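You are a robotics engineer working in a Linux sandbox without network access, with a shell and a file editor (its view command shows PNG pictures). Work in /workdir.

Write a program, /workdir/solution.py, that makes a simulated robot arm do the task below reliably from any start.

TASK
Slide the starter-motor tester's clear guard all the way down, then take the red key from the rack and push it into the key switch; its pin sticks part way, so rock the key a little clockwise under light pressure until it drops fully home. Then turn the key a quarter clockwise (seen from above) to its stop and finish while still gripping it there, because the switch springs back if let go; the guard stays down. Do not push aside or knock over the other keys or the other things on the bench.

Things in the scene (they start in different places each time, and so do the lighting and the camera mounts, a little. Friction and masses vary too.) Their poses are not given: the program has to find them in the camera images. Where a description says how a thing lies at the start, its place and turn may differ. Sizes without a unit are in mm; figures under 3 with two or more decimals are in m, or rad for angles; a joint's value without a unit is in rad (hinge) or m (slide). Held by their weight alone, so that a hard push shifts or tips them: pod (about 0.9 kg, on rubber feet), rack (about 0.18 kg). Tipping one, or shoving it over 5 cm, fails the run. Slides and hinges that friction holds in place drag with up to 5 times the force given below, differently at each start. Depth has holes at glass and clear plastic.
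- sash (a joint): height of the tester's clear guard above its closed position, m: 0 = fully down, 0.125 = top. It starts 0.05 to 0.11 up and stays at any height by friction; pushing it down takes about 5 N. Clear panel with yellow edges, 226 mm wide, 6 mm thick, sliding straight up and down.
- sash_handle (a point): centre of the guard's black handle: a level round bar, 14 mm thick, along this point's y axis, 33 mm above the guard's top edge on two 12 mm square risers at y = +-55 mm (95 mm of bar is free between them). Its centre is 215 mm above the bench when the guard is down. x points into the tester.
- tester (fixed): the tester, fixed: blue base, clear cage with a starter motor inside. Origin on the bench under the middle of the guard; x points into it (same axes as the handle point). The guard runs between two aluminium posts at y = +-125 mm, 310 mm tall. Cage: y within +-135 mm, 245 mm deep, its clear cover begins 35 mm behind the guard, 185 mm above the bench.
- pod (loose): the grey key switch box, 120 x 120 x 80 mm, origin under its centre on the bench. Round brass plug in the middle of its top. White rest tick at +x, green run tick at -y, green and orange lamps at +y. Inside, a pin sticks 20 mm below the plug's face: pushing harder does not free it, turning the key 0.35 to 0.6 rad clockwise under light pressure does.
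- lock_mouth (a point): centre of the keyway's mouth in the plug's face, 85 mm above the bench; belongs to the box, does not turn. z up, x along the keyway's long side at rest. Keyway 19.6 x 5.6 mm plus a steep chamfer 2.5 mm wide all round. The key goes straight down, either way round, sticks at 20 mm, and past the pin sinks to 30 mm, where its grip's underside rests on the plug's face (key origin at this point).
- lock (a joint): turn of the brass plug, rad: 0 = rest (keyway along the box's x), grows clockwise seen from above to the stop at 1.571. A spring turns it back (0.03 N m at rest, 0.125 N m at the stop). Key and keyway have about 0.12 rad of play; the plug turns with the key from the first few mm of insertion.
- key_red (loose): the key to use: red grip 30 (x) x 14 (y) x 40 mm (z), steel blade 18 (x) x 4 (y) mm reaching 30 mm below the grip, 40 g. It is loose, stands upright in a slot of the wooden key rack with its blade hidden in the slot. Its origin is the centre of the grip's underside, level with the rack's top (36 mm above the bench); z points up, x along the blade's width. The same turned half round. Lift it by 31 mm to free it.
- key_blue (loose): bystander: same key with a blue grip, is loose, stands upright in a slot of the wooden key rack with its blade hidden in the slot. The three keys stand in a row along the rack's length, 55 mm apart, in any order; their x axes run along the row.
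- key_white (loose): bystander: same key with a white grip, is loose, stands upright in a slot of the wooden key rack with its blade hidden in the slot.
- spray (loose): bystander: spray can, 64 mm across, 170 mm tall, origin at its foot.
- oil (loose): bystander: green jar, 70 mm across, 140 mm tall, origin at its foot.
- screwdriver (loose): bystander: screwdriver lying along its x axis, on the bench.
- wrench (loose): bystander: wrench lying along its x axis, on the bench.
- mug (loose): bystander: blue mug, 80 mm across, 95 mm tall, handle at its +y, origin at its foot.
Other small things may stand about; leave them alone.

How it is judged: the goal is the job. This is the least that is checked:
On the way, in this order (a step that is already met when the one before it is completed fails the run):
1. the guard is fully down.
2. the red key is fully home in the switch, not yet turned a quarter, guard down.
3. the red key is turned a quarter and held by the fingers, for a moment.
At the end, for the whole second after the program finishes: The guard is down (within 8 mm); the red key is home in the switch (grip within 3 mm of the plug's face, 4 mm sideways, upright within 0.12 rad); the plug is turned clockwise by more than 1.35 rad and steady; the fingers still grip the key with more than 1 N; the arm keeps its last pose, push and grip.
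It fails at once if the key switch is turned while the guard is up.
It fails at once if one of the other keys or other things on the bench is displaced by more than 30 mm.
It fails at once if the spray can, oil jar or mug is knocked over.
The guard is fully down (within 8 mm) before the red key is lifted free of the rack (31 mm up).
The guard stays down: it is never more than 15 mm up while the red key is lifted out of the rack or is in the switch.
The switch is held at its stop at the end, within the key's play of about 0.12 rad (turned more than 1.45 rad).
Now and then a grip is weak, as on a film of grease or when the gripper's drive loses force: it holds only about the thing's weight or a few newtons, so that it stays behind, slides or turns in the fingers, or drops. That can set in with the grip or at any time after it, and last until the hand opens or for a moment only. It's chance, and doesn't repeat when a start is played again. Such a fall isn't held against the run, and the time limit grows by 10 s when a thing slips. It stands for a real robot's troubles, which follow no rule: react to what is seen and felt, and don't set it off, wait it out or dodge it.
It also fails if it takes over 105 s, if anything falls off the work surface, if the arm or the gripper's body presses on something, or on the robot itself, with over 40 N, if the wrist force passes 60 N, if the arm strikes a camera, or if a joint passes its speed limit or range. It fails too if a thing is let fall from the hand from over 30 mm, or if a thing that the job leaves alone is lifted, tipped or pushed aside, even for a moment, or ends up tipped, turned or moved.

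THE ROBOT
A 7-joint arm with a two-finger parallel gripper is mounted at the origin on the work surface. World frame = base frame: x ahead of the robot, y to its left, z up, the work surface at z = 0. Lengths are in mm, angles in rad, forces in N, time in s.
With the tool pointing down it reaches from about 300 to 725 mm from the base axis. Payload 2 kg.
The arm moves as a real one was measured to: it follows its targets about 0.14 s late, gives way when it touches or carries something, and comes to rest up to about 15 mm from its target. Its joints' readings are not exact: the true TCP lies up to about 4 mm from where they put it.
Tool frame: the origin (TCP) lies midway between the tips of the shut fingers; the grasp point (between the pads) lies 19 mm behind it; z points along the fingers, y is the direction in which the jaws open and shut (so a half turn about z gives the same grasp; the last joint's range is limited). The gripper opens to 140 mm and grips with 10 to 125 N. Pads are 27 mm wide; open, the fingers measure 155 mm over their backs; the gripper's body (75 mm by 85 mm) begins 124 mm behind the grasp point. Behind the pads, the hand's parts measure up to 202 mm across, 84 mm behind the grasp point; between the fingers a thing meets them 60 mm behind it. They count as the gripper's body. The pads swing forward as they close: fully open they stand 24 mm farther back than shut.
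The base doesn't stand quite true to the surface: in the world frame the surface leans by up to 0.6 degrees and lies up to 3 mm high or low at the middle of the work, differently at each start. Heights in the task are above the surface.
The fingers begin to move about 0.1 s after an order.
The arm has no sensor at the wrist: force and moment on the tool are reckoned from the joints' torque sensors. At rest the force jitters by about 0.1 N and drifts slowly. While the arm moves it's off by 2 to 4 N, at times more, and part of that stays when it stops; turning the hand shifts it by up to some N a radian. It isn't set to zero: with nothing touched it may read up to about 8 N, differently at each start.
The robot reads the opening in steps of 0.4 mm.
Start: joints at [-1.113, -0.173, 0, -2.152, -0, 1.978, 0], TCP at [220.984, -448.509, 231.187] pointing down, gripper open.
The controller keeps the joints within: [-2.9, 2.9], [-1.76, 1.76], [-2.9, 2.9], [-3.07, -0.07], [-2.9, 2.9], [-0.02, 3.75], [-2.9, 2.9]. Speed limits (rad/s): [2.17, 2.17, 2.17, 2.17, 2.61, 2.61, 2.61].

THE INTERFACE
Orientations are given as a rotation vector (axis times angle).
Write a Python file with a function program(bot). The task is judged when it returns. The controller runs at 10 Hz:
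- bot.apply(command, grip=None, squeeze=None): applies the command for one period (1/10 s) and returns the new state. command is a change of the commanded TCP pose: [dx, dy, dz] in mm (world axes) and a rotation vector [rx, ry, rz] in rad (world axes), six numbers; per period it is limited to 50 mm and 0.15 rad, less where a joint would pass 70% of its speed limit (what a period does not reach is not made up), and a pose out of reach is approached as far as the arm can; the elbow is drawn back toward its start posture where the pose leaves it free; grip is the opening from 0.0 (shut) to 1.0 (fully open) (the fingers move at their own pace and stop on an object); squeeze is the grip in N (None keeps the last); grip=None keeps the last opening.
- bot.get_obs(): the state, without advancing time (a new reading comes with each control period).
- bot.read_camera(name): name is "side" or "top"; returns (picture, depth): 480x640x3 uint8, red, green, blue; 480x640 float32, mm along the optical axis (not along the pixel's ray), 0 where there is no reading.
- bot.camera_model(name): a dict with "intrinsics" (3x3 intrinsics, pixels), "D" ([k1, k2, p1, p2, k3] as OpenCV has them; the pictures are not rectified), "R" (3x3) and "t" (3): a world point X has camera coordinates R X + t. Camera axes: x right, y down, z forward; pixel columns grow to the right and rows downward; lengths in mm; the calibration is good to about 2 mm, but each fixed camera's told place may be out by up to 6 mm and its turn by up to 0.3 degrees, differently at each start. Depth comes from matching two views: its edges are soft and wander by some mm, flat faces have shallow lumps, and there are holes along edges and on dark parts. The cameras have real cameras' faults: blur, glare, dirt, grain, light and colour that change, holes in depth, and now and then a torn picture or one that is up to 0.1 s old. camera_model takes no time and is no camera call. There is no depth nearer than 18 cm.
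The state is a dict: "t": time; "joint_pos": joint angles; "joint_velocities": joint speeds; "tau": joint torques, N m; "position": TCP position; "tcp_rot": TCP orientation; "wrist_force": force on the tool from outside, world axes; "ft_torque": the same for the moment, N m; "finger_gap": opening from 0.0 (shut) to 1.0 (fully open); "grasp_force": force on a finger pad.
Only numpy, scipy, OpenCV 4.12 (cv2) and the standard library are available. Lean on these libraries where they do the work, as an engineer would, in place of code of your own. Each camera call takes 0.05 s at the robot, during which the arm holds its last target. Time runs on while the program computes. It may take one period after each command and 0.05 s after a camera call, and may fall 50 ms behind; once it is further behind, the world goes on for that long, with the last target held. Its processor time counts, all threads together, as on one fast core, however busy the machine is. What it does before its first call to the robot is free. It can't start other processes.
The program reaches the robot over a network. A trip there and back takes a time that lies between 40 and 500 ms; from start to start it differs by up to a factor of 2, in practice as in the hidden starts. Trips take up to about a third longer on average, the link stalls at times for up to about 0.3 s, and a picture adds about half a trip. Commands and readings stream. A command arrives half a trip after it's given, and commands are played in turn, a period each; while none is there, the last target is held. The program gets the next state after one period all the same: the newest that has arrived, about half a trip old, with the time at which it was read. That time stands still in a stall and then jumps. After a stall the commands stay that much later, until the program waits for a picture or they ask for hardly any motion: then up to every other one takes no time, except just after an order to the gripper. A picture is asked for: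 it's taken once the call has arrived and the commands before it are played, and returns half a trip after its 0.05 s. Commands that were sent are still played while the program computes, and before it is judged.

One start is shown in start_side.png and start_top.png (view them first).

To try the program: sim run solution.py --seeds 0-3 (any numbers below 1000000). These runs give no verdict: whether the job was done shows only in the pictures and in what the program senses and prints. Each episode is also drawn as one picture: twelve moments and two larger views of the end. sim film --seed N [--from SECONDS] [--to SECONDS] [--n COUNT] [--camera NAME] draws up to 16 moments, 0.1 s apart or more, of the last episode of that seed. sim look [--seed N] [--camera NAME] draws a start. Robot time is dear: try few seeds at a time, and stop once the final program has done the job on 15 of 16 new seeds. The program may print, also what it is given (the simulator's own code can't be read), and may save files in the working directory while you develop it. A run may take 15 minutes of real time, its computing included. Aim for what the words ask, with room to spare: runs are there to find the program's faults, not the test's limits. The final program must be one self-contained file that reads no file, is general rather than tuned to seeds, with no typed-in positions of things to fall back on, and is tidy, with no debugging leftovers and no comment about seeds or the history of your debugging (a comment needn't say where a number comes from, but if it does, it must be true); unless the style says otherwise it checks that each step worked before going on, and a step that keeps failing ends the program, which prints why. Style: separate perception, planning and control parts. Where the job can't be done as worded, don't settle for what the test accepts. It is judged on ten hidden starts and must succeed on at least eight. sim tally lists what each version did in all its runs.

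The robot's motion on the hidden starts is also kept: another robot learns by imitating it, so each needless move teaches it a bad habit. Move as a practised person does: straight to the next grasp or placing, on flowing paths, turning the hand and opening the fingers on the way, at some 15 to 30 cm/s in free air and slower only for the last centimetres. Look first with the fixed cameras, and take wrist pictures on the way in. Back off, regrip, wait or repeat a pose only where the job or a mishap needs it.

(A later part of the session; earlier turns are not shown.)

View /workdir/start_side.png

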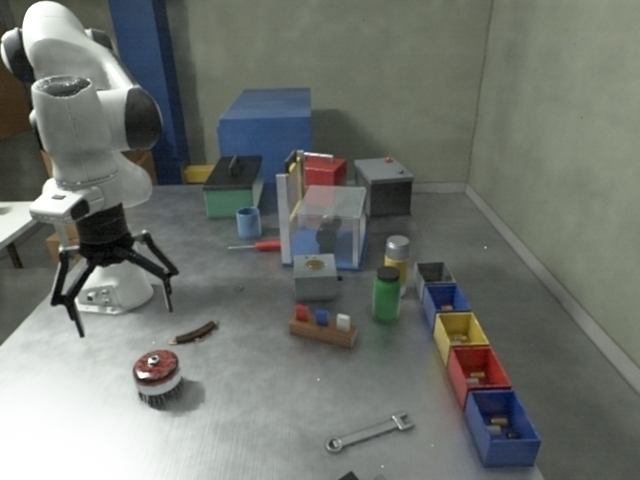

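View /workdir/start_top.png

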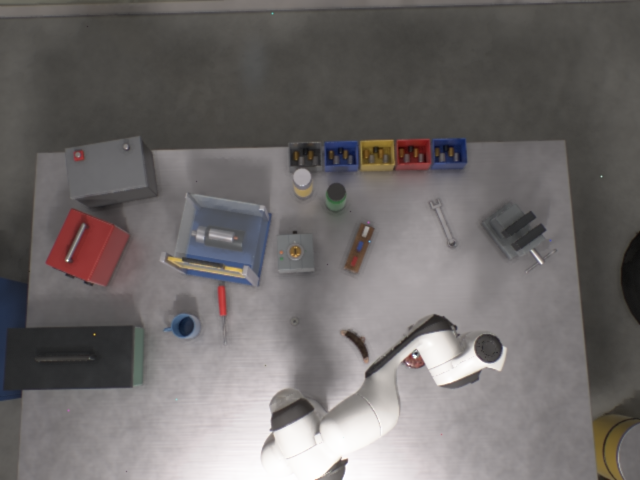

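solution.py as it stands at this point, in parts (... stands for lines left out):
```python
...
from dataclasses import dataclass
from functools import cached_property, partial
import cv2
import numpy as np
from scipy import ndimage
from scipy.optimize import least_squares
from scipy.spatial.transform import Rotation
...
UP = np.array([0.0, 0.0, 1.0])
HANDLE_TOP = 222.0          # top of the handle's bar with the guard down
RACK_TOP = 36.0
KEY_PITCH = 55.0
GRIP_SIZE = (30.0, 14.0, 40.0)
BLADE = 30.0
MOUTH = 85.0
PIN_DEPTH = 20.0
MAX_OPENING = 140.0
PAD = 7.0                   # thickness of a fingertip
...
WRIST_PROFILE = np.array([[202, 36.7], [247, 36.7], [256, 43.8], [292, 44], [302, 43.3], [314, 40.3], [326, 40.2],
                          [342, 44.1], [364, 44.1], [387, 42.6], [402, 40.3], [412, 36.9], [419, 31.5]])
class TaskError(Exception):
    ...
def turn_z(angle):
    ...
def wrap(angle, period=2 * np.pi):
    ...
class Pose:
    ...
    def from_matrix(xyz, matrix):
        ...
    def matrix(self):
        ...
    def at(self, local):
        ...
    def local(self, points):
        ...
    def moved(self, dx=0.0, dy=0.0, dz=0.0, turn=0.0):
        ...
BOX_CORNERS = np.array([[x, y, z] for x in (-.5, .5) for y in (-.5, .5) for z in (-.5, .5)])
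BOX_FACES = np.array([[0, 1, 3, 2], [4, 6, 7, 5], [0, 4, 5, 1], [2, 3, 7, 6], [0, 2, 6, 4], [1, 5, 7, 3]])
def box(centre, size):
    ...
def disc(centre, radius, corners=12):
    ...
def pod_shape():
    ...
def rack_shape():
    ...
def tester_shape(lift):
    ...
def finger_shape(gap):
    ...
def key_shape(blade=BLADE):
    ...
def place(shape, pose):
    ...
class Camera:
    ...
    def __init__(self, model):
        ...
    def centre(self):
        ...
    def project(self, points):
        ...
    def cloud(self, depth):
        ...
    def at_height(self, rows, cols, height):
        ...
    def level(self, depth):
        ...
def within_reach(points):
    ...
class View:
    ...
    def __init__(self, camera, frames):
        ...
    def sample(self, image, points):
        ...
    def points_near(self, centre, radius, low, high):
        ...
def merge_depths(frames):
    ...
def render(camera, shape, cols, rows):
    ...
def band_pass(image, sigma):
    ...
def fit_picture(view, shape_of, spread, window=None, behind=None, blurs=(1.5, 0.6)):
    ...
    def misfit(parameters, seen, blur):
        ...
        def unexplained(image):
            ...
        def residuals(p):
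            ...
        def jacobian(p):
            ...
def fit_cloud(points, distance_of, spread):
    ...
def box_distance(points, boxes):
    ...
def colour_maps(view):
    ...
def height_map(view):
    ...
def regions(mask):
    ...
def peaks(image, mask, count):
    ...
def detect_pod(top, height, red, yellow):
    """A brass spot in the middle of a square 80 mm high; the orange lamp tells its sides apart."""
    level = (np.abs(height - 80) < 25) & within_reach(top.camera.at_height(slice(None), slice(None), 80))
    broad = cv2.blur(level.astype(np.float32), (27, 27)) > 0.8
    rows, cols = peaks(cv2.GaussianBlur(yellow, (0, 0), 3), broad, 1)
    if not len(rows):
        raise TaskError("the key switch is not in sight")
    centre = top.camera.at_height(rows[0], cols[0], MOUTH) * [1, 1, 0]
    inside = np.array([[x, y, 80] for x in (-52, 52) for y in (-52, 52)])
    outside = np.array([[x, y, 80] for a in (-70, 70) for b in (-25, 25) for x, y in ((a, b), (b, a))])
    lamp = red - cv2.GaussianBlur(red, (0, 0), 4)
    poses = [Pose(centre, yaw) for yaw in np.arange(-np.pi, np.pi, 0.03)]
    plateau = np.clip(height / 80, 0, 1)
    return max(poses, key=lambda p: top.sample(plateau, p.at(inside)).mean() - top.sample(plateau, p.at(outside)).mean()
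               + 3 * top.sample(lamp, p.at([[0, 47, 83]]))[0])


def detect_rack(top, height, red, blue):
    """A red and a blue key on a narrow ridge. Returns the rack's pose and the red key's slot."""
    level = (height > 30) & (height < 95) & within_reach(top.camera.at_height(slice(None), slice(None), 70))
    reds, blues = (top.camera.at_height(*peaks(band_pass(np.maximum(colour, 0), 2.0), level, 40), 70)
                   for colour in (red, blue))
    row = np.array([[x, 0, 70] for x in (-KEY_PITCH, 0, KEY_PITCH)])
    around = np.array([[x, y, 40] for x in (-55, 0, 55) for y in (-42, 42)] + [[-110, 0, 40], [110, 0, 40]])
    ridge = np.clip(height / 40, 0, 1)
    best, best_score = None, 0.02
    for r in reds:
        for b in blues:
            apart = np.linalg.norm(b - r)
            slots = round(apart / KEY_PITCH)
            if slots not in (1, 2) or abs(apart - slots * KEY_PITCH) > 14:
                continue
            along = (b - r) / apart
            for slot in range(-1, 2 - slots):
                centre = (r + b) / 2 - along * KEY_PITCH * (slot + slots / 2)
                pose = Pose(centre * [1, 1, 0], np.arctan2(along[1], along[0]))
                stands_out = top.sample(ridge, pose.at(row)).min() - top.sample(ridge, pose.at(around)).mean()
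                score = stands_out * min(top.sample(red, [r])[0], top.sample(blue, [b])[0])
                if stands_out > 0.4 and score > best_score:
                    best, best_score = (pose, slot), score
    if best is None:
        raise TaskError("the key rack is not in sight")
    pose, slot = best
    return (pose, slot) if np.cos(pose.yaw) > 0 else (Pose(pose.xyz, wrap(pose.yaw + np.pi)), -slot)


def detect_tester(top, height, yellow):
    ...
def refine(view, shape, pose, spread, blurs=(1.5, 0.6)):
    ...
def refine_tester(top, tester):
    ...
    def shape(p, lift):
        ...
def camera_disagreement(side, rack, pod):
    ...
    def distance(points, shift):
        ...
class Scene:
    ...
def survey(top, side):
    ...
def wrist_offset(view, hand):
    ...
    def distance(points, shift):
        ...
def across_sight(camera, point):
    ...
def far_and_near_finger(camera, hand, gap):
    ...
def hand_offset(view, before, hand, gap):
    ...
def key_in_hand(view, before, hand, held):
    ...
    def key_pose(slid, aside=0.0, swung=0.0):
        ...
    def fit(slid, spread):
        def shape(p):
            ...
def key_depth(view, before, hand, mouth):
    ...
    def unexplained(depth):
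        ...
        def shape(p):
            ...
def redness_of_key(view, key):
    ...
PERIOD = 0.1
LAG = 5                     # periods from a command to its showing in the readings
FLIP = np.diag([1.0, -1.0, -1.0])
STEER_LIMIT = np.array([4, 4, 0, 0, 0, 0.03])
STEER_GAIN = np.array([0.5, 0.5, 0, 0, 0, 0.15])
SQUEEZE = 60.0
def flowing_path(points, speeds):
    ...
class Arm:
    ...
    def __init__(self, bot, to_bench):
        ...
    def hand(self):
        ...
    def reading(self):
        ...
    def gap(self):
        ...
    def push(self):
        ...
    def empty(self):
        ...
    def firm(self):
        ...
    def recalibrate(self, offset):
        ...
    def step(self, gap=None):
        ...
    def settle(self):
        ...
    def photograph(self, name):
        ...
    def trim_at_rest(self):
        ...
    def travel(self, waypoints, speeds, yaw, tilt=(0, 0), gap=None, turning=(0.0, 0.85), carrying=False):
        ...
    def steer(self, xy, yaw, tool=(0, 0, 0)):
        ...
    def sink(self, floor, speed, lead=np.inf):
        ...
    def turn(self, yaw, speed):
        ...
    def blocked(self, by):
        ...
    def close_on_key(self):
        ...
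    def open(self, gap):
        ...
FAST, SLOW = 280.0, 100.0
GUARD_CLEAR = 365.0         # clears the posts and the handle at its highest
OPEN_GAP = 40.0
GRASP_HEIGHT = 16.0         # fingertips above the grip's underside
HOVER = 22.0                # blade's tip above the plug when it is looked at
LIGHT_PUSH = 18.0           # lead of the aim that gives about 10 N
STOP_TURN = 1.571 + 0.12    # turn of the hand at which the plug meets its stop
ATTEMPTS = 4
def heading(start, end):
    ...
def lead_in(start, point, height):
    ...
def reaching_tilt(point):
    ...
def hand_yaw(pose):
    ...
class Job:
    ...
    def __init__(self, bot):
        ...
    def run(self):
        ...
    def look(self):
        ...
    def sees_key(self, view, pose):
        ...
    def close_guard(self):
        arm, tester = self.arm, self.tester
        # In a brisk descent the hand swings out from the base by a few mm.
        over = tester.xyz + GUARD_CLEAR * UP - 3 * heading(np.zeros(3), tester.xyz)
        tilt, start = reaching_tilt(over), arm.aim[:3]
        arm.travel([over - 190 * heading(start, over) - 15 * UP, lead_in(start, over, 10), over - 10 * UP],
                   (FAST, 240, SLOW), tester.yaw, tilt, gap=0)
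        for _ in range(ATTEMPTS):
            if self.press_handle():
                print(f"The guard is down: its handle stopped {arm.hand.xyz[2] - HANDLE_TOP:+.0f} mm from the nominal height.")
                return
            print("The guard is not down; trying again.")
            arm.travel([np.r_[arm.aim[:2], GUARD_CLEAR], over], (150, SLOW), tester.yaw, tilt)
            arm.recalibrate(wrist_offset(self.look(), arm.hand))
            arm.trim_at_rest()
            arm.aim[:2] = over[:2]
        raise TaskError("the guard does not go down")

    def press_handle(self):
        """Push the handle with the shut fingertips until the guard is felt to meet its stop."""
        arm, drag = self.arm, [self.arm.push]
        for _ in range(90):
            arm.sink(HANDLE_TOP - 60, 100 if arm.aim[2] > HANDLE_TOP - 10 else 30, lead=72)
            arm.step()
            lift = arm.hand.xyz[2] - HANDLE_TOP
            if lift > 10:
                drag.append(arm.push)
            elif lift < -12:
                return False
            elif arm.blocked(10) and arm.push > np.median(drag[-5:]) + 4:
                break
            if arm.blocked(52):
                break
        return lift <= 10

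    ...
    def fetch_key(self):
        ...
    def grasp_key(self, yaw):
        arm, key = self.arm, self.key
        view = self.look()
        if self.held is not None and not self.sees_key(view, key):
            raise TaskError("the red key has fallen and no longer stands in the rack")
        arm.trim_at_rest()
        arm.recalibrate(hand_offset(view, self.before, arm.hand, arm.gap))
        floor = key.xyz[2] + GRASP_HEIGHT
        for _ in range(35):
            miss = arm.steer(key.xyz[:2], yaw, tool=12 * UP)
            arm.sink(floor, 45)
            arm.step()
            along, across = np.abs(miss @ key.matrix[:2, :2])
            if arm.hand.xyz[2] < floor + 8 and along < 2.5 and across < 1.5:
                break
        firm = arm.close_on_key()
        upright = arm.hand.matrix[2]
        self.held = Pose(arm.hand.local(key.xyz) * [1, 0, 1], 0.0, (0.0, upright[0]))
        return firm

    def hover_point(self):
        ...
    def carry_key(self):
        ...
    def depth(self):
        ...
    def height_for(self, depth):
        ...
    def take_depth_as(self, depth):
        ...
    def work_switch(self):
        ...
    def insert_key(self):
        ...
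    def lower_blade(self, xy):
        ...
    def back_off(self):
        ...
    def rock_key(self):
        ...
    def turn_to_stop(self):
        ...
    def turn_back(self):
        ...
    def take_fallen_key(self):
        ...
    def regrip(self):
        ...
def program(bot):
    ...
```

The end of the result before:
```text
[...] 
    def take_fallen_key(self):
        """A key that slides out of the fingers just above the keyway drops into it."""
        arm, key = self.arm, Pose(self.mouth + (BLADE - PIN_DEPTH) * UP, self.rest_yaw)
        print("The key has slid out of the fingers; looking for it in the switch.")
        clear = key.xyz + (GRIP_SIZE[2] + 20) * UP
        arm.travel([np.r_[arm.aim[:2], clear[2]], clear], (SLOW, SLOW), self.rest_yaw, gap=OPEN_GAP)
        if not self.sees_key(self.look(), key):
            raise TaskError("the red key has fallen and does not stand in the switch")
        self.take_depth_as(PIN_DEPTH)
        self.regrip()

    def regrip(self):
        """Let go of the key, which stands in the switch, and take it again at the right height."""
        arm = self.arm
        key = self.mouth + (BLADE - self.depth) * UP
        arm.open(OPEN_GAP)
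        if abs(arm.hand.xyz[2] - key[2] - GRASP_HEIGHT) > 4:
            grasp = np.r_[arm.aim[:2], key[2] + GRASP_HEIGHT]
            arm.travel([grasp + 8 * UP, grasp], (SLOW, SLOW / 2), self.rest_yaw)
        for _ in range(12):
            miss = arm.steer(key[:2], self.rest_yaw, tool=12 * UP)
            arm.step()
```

```bash
cd /workdir; python3 - <<'E'
def rep(a,b):
    global s
    assert a in s,a
    s=s.replace(a,b)
s=open('perc.py').read()
a=s.index("    poses = [Pose(centre, yaw)"); b=s.index("def detect_rack")
s=s[:a]+'''    plateau = np.clip(height / 80, 0, 1)

    def score(pose):
        square = top.sample(plateau, pose.at(inside)).mean() - top.sample(plateau, pose.at(outside)).mean()
        return square + 3 * top.sample(lamp, pose.at([[0, 47, 83]]))[0]

    return max((Pose(centre, yaw) for yaw in np.arange(-np.pi, np.pi, 0.03)), key=score)


'''+s[b:]
open('perc.py','w').write(s)
s=open('ctl.py').read()
rep("UP - 3 * heading","UP - 5 * heading")
rep("HANDLE_TOP - 60,","HANDLE_TOP - 70,")
rep("if arm.blocked(52):","if arm.blocked(62) or arm.push - drag[0] > 45:")
rep('''f"The guard is down: its handle stopped {arm.hand.xyz[2] - HANDLE_TOP:+.0f} mm from the nominal height."''','''f"The guard is down: it stopped {arm.hand.xyz[2] - HANDLE_TOP:+.0f} mm from its nominal height."''')
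rep('''        upright = arm.hand.matrix[2]
        self.held = Pose(arm.hand.local(key.xyz) * [1, 0, 1], 0.0, (0.0, upright[0]))
''','''        # The pads centre the key between them; in their own plane it stays where it stood, upright.
        self.held = Pose(arm.hand.local(key.xyz) * [1, 0, 1], 0.0, (0.0, arm.hand.matrix[2, 0]))
''')
open('ctl.py','w').write(s)
E
cat perc.py ctl.py > solution.py; sim run solution.py --seeds 100-107
```

```text
seed 100: ran (25.83 s, 1.43 s of it while the program computed)
  peaks (forces smoothed over 0.04 s; joint_speed as a share of its limit): {'wrist_N': 22.25, 'joint_speed': 0.45}
  printed:
    The guard is down: it stopped +3 mm from its nominal height.
    Done: blade 29.8 mm in, hand turned 1.69 rad, grip 61 N.
seed 101: ran (26.58 s, 1.27 s of it while the program computed)
  peaks (forces smoothed over 0.04 s; joint_speed as a share of its limit): {'wrist_N': 23.72, 'joint_speed': 0.42}
  printed:
    The guard is down: it stopped +0 mm from its nominal height.
    Done: blade 30.0 mm in, hand turned 1.72 rad, grip 61 N.
seed 102: ran (26.42 s, 1.43 s of it while the program computed)
  peaks (forces smoothed over 0.04 s; joint_speed as a share of its limit): {'wrist_N': 25.8, 'joint_speed': 0.42}
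  printed:
    The guard is down: it stopped +3 mm from its nominal height.
    Done: blade 30.0 mm in, hand turned 1.71 rad, grip 61 N.
seed 103: ran (25.17 s, 1.5 s of it while the program computed)
  peaks (forces smoothed over 0.04 s; joint_speed as a share of its limit): {'wrist_N': 24.44, 'joint_speed': 0.42}
  printed:
    The guard is down: it stopped +0 mm from its nominal height.
    Done: blade 29.6 mm in, hand turned 1.71 rad, grip 60 N.
seed 104: ran (26.02 s, 1.21 s of it while the program computed)
  peaks (forces smoothed over 0.04 s; joint_speed as a share of its limit): {'wrist_N': 23.78, 'joint_speed': 0.42}
  printed:
    The guard is down: it stopped +2 mm from its nominal height.
    Done: blade 29.8 mm in, hand turned 1.71 rad, grip 61 N.
seed 105: ran (25.57 s, 1.35 s of it while the program computed)
  peaks (forces smoothed over 0.04 s; joint_speed as a share of its limit): {'wrist_N': 21.72, 'joint_speed': 0.44}
  printed:
    The guard is down: it stopped +2 mm from its nominal height.
    Done: blade 29.8 mm in, hand turned 1.71 rad, grip 61 N.
seed 106: ran (26.1 s, 1.27 s of it while the program computed)
  peaks (forces smoothed over 0.04 s; joint_speed as a share of its limit): {'wrist_N': 23.17, 'joint_speed': 0.41}
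  printed:
    The guard is down: it stopped +3 mm from its nominal height.
    Done: blade 29.8 mm in, hand turned 1.70 rad, grip 61 N.
seed 107: ran (27.63 s, 1.28 s of it while the program computed)
  peaks (forces smoothed over 0.04 s; joint_speed as a share of its limit): {'wrist_N': 26.8, 'joint_speed': 0.41}
  printed:
    The guard is down: it stopped +4 mm from its nominal height.
    Done: blade 29.9 mm in, hand turned 1.69 rad, grip 60 N.
seed 100 drawn, picture: /workdir/pics/film_45_100.png
seed 101 drawn, picture: /workdir/pics/film_45_101.png
seed 102 drawn, picture: /workdir/pics/film_45_102.png
seed 103 drawn, picture: /workdir/pics/film_45_103.png
seed 104 drawn, picture: /workdir/pics/film_45_104.png
seed 105 drawn, picture: /workdir/pics/film_45_105.png
seed 106 drawn, picture: /workdir/pics/film_45_106.png
seed 107 drawn, picture: /workdir/pics/film_45_107.png
8 run
```

```bash
cd /workdir && cat perc.py ctl.py | diff - solution.py && echo same; ls pics | tail -20; wc -l solution.py; awk 'length>120' solution.py
```

View /workdir/pics/film_45_100.png

```text
same
film_31_2.png
film_32_11.png
film_33_8.png
film_34_2.png
film_35_2.png
film_36_7.png
film_37_7.png
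film_45_100.png
film_45_101.png
film_45_102.png
film_45_103.png
film_45_104.png
film_45_105.png
film_45_106.png
film_45_107.png
hand.png
pod_s.png
pod_t.png
t.png
t2.png
1015 solution.py
```

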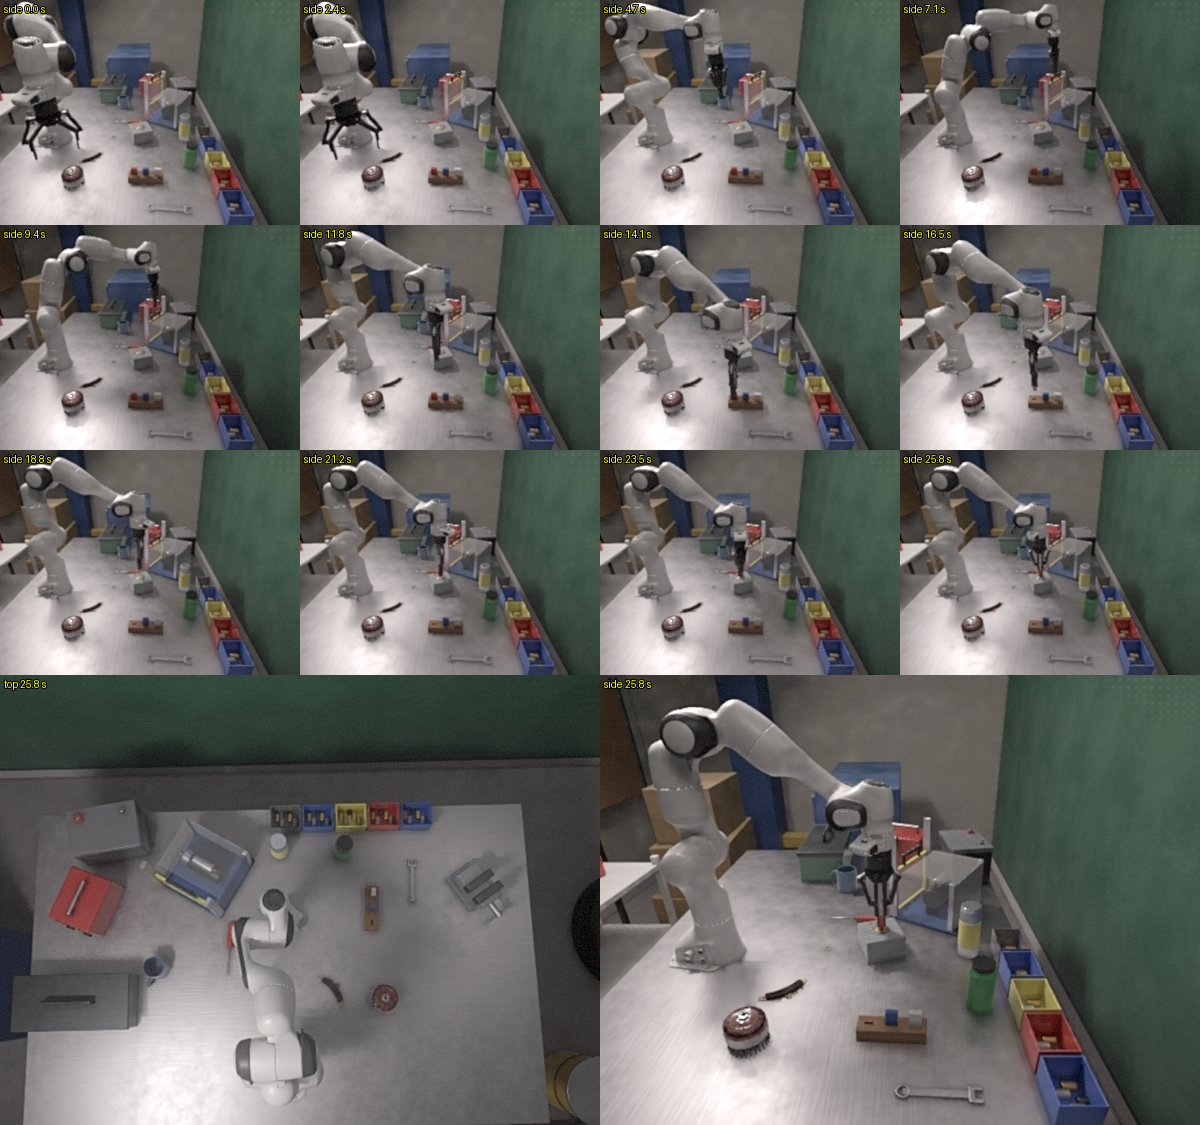

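```bash
cd /workdir && sim run solution.py --seeds 108-115 2>&1 | tail -120; sim tally | tail -30
```

```text
seed 108: ran (25.94 s, 1.54 s of it while the program computed)
  peaks (forces smoothed over 0.04 s; joint_speed as a share of its limit): {'wrist_N': 23.3, 'joint_speed': 0.42}
  printed:
    The guard is down: it stopped -2 mm from its nominal height.
    Done: blade 29.8 mm in, hand turned 1.71 rad, grip 61 N.
seed 109: ran (27.82 s, 1.4 s of it while the program computed)
  peaks (forces smoothed over 0.04 s; joint_speed as a share of its limit): {'wrist_N': 25.91, 'joint_speed': 0.42}
  printed:
    The guard is down: it stopped -0 mm from its nominal height.
    Done: blade 30.0 mm in, hand turned 1.70 rad, grip 61 N.
seed 110: ran (59.28 s, 1.81 s of it while the program computed)
  peaks (forces smoothed over 0.04 s; joint_speed as a share of its limit): {'wrist_N': 24.01, 'joint_speed': 0.42}
  printed:
    The guard is down: it stopped +6 mm from its nominal height.
    The key has slipped or is not home; trying again.
    The key has slipped or is not home; trying again.
    The key has slipped or is not home; trying again.
    The key has slipped or is not home; trying again.
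    The key has slipped or is not home; trying again.
    Stopped: the key cannot be seated and turned.
seed 111: ran (25.61 s, 1.37 s of it while the program computed)
  peaks (forces smoothed over 0.04 s; joint_speed as a share of its limit): {'wrist_N': 21.88, 'joint_speed': 0.42}
  printed:
    The guard is down: it stopped +0 mm from its nominal height.
    Done: blade 29.9 mm in, hand turned 1.72 rad, grip 67 N.
seed 112: ran (26.33 s, 1.38 s of it while the program computed)
  peaks (forces smoothed over 0.04 s; joint_speed as a share of its limit): {'wrist_N': 25.76, 'joint_speed': 0.41}
  printed:
    The guard is down: it stopped +5 mm from its nominal height.
    Done: blade 29.8 mm in, hand turned 1.69 rad, grip 61 N.
seed 113: ran (25.46 s, 1.02 s of it while the program computed)
  peaks (forces smoothed over 0.04 s; joint_speed as a share of its limit): {'wrist_N': 24.33, 'joint_speed': 0.42}
  printed:
    The guard is down: it stopped +0 mm from its nominal height.
    Done: blade 29.9 mm in, hand turned 1.71 rad, grip 61 N.
seed 114: ran (25.18 s, 1.57 s of it while the program computed)
  peaks (forces smoothed over 0.04 s; joint_speed as a share of its limit): {'wrist_N': 23.06, 'joint_speed': 0.42}
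  printed:
    The guard is down: it stopped +1 mm from its nominal height.
    Done: blade 29.8 mm in, hand turned 1.70 rad, grip 62 N.
seed 115: ran (25.78 s, 1.15 s of it while the program computed)
  peaks (forces smoothed over 0.04 s; joint_speed as a share of its limit): {'wrist_N': 23.88, 'joint_speed': 0.42}
  printed:
    The guard is down: it stopped +3 mm from its nominal height.
    Done: blade 29.7 mm in, hand turned 1.70 rad, grip 60 N.
seed 108 drawn, picture: /workdir/pics/film_53_108.png
seed 109 drawn, picture: /workdir/pics/film_53_109.png
seed 110 drawn, picture: /workdir/pics/film_53_110.png
seed 111 drawn, picture: /workdir/pics/film_53_111.png
seed 112 drawn, picture: /workdir/pics/film_53_112.png
seed 113 drawn, picture: /workdir/pics/film_53_113.png
seed 114 drawn, picture: /workdir/pics/film_53_114.png
seed 115 drawn, picture: /workdir/pics/film_53_115.png
8 run
versions 1-5: 18 runs
version 6, dev.py: 1 runs, on seeds 1; peak wrist force 24 N, highest fall 0 mm, largest shift of a thing to be left alone 1 mm
version 7, dev.py: 4 runs, on seeds 2-5; peak wrist force 24 N, highest fall 11 mm, largest shift of a thing to be left alone 4 mm
version 8, dev.py: 6 runs, on seeds 6-11; peak wrist force 26 N, highest fall 0 mm, largest shift of a thing to be left alone 2 mm
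version 9, dev.py: 1 runs, on seeds 8; peak wrist force 23 N, highest fall 0 mm, largest shift of a thing to be left alone 2 mm
version 10, dev.py: 1 runs, on seeds 2; peak wrist force 23 N, highest fall 0 mm, largest shift of a thing to be left alone 4 mm
version 11, dev.py: 1 runs, on seeds 11; peak wrist force 27 N, highest fall 0 mm, largest shift of a thing to be left alone 1 mm
version 12, dev.py: 1 runs, on seeds 8; peak wrist force 23 N, highest fall 0 mm, largest shift of a thing to be left alone 1 mm
version 13, dev.py: 1 runs, on seeds 2; peak wrist force 25 N, highest fall 21 mm, largest shift of a thing to be left alone 4 mm
version 14, dev.py: 1 runs, on seeds 2; peak wrist force 23 N, highest fall 0 mm, largest shift of a thing to be left alone 4 mm
version 15, dev.py: 1 runs, on seeds 7; peak wrist force 21 N, highest fall 3 mm, largest shift of a thing to be left alone 2 mm
version 16, dev.py: 1 runs, on seeds 7; peak wrist force 21 N, highest fall 8 mm, largest shift of a thing to be left alone 2 mm
version 17, solution.py as it stands: 16 runs, on seeds 100-115; peak wrist force 27 N, highest fall 0 mm, largest shift of a thing to be left alone 5 mm
```

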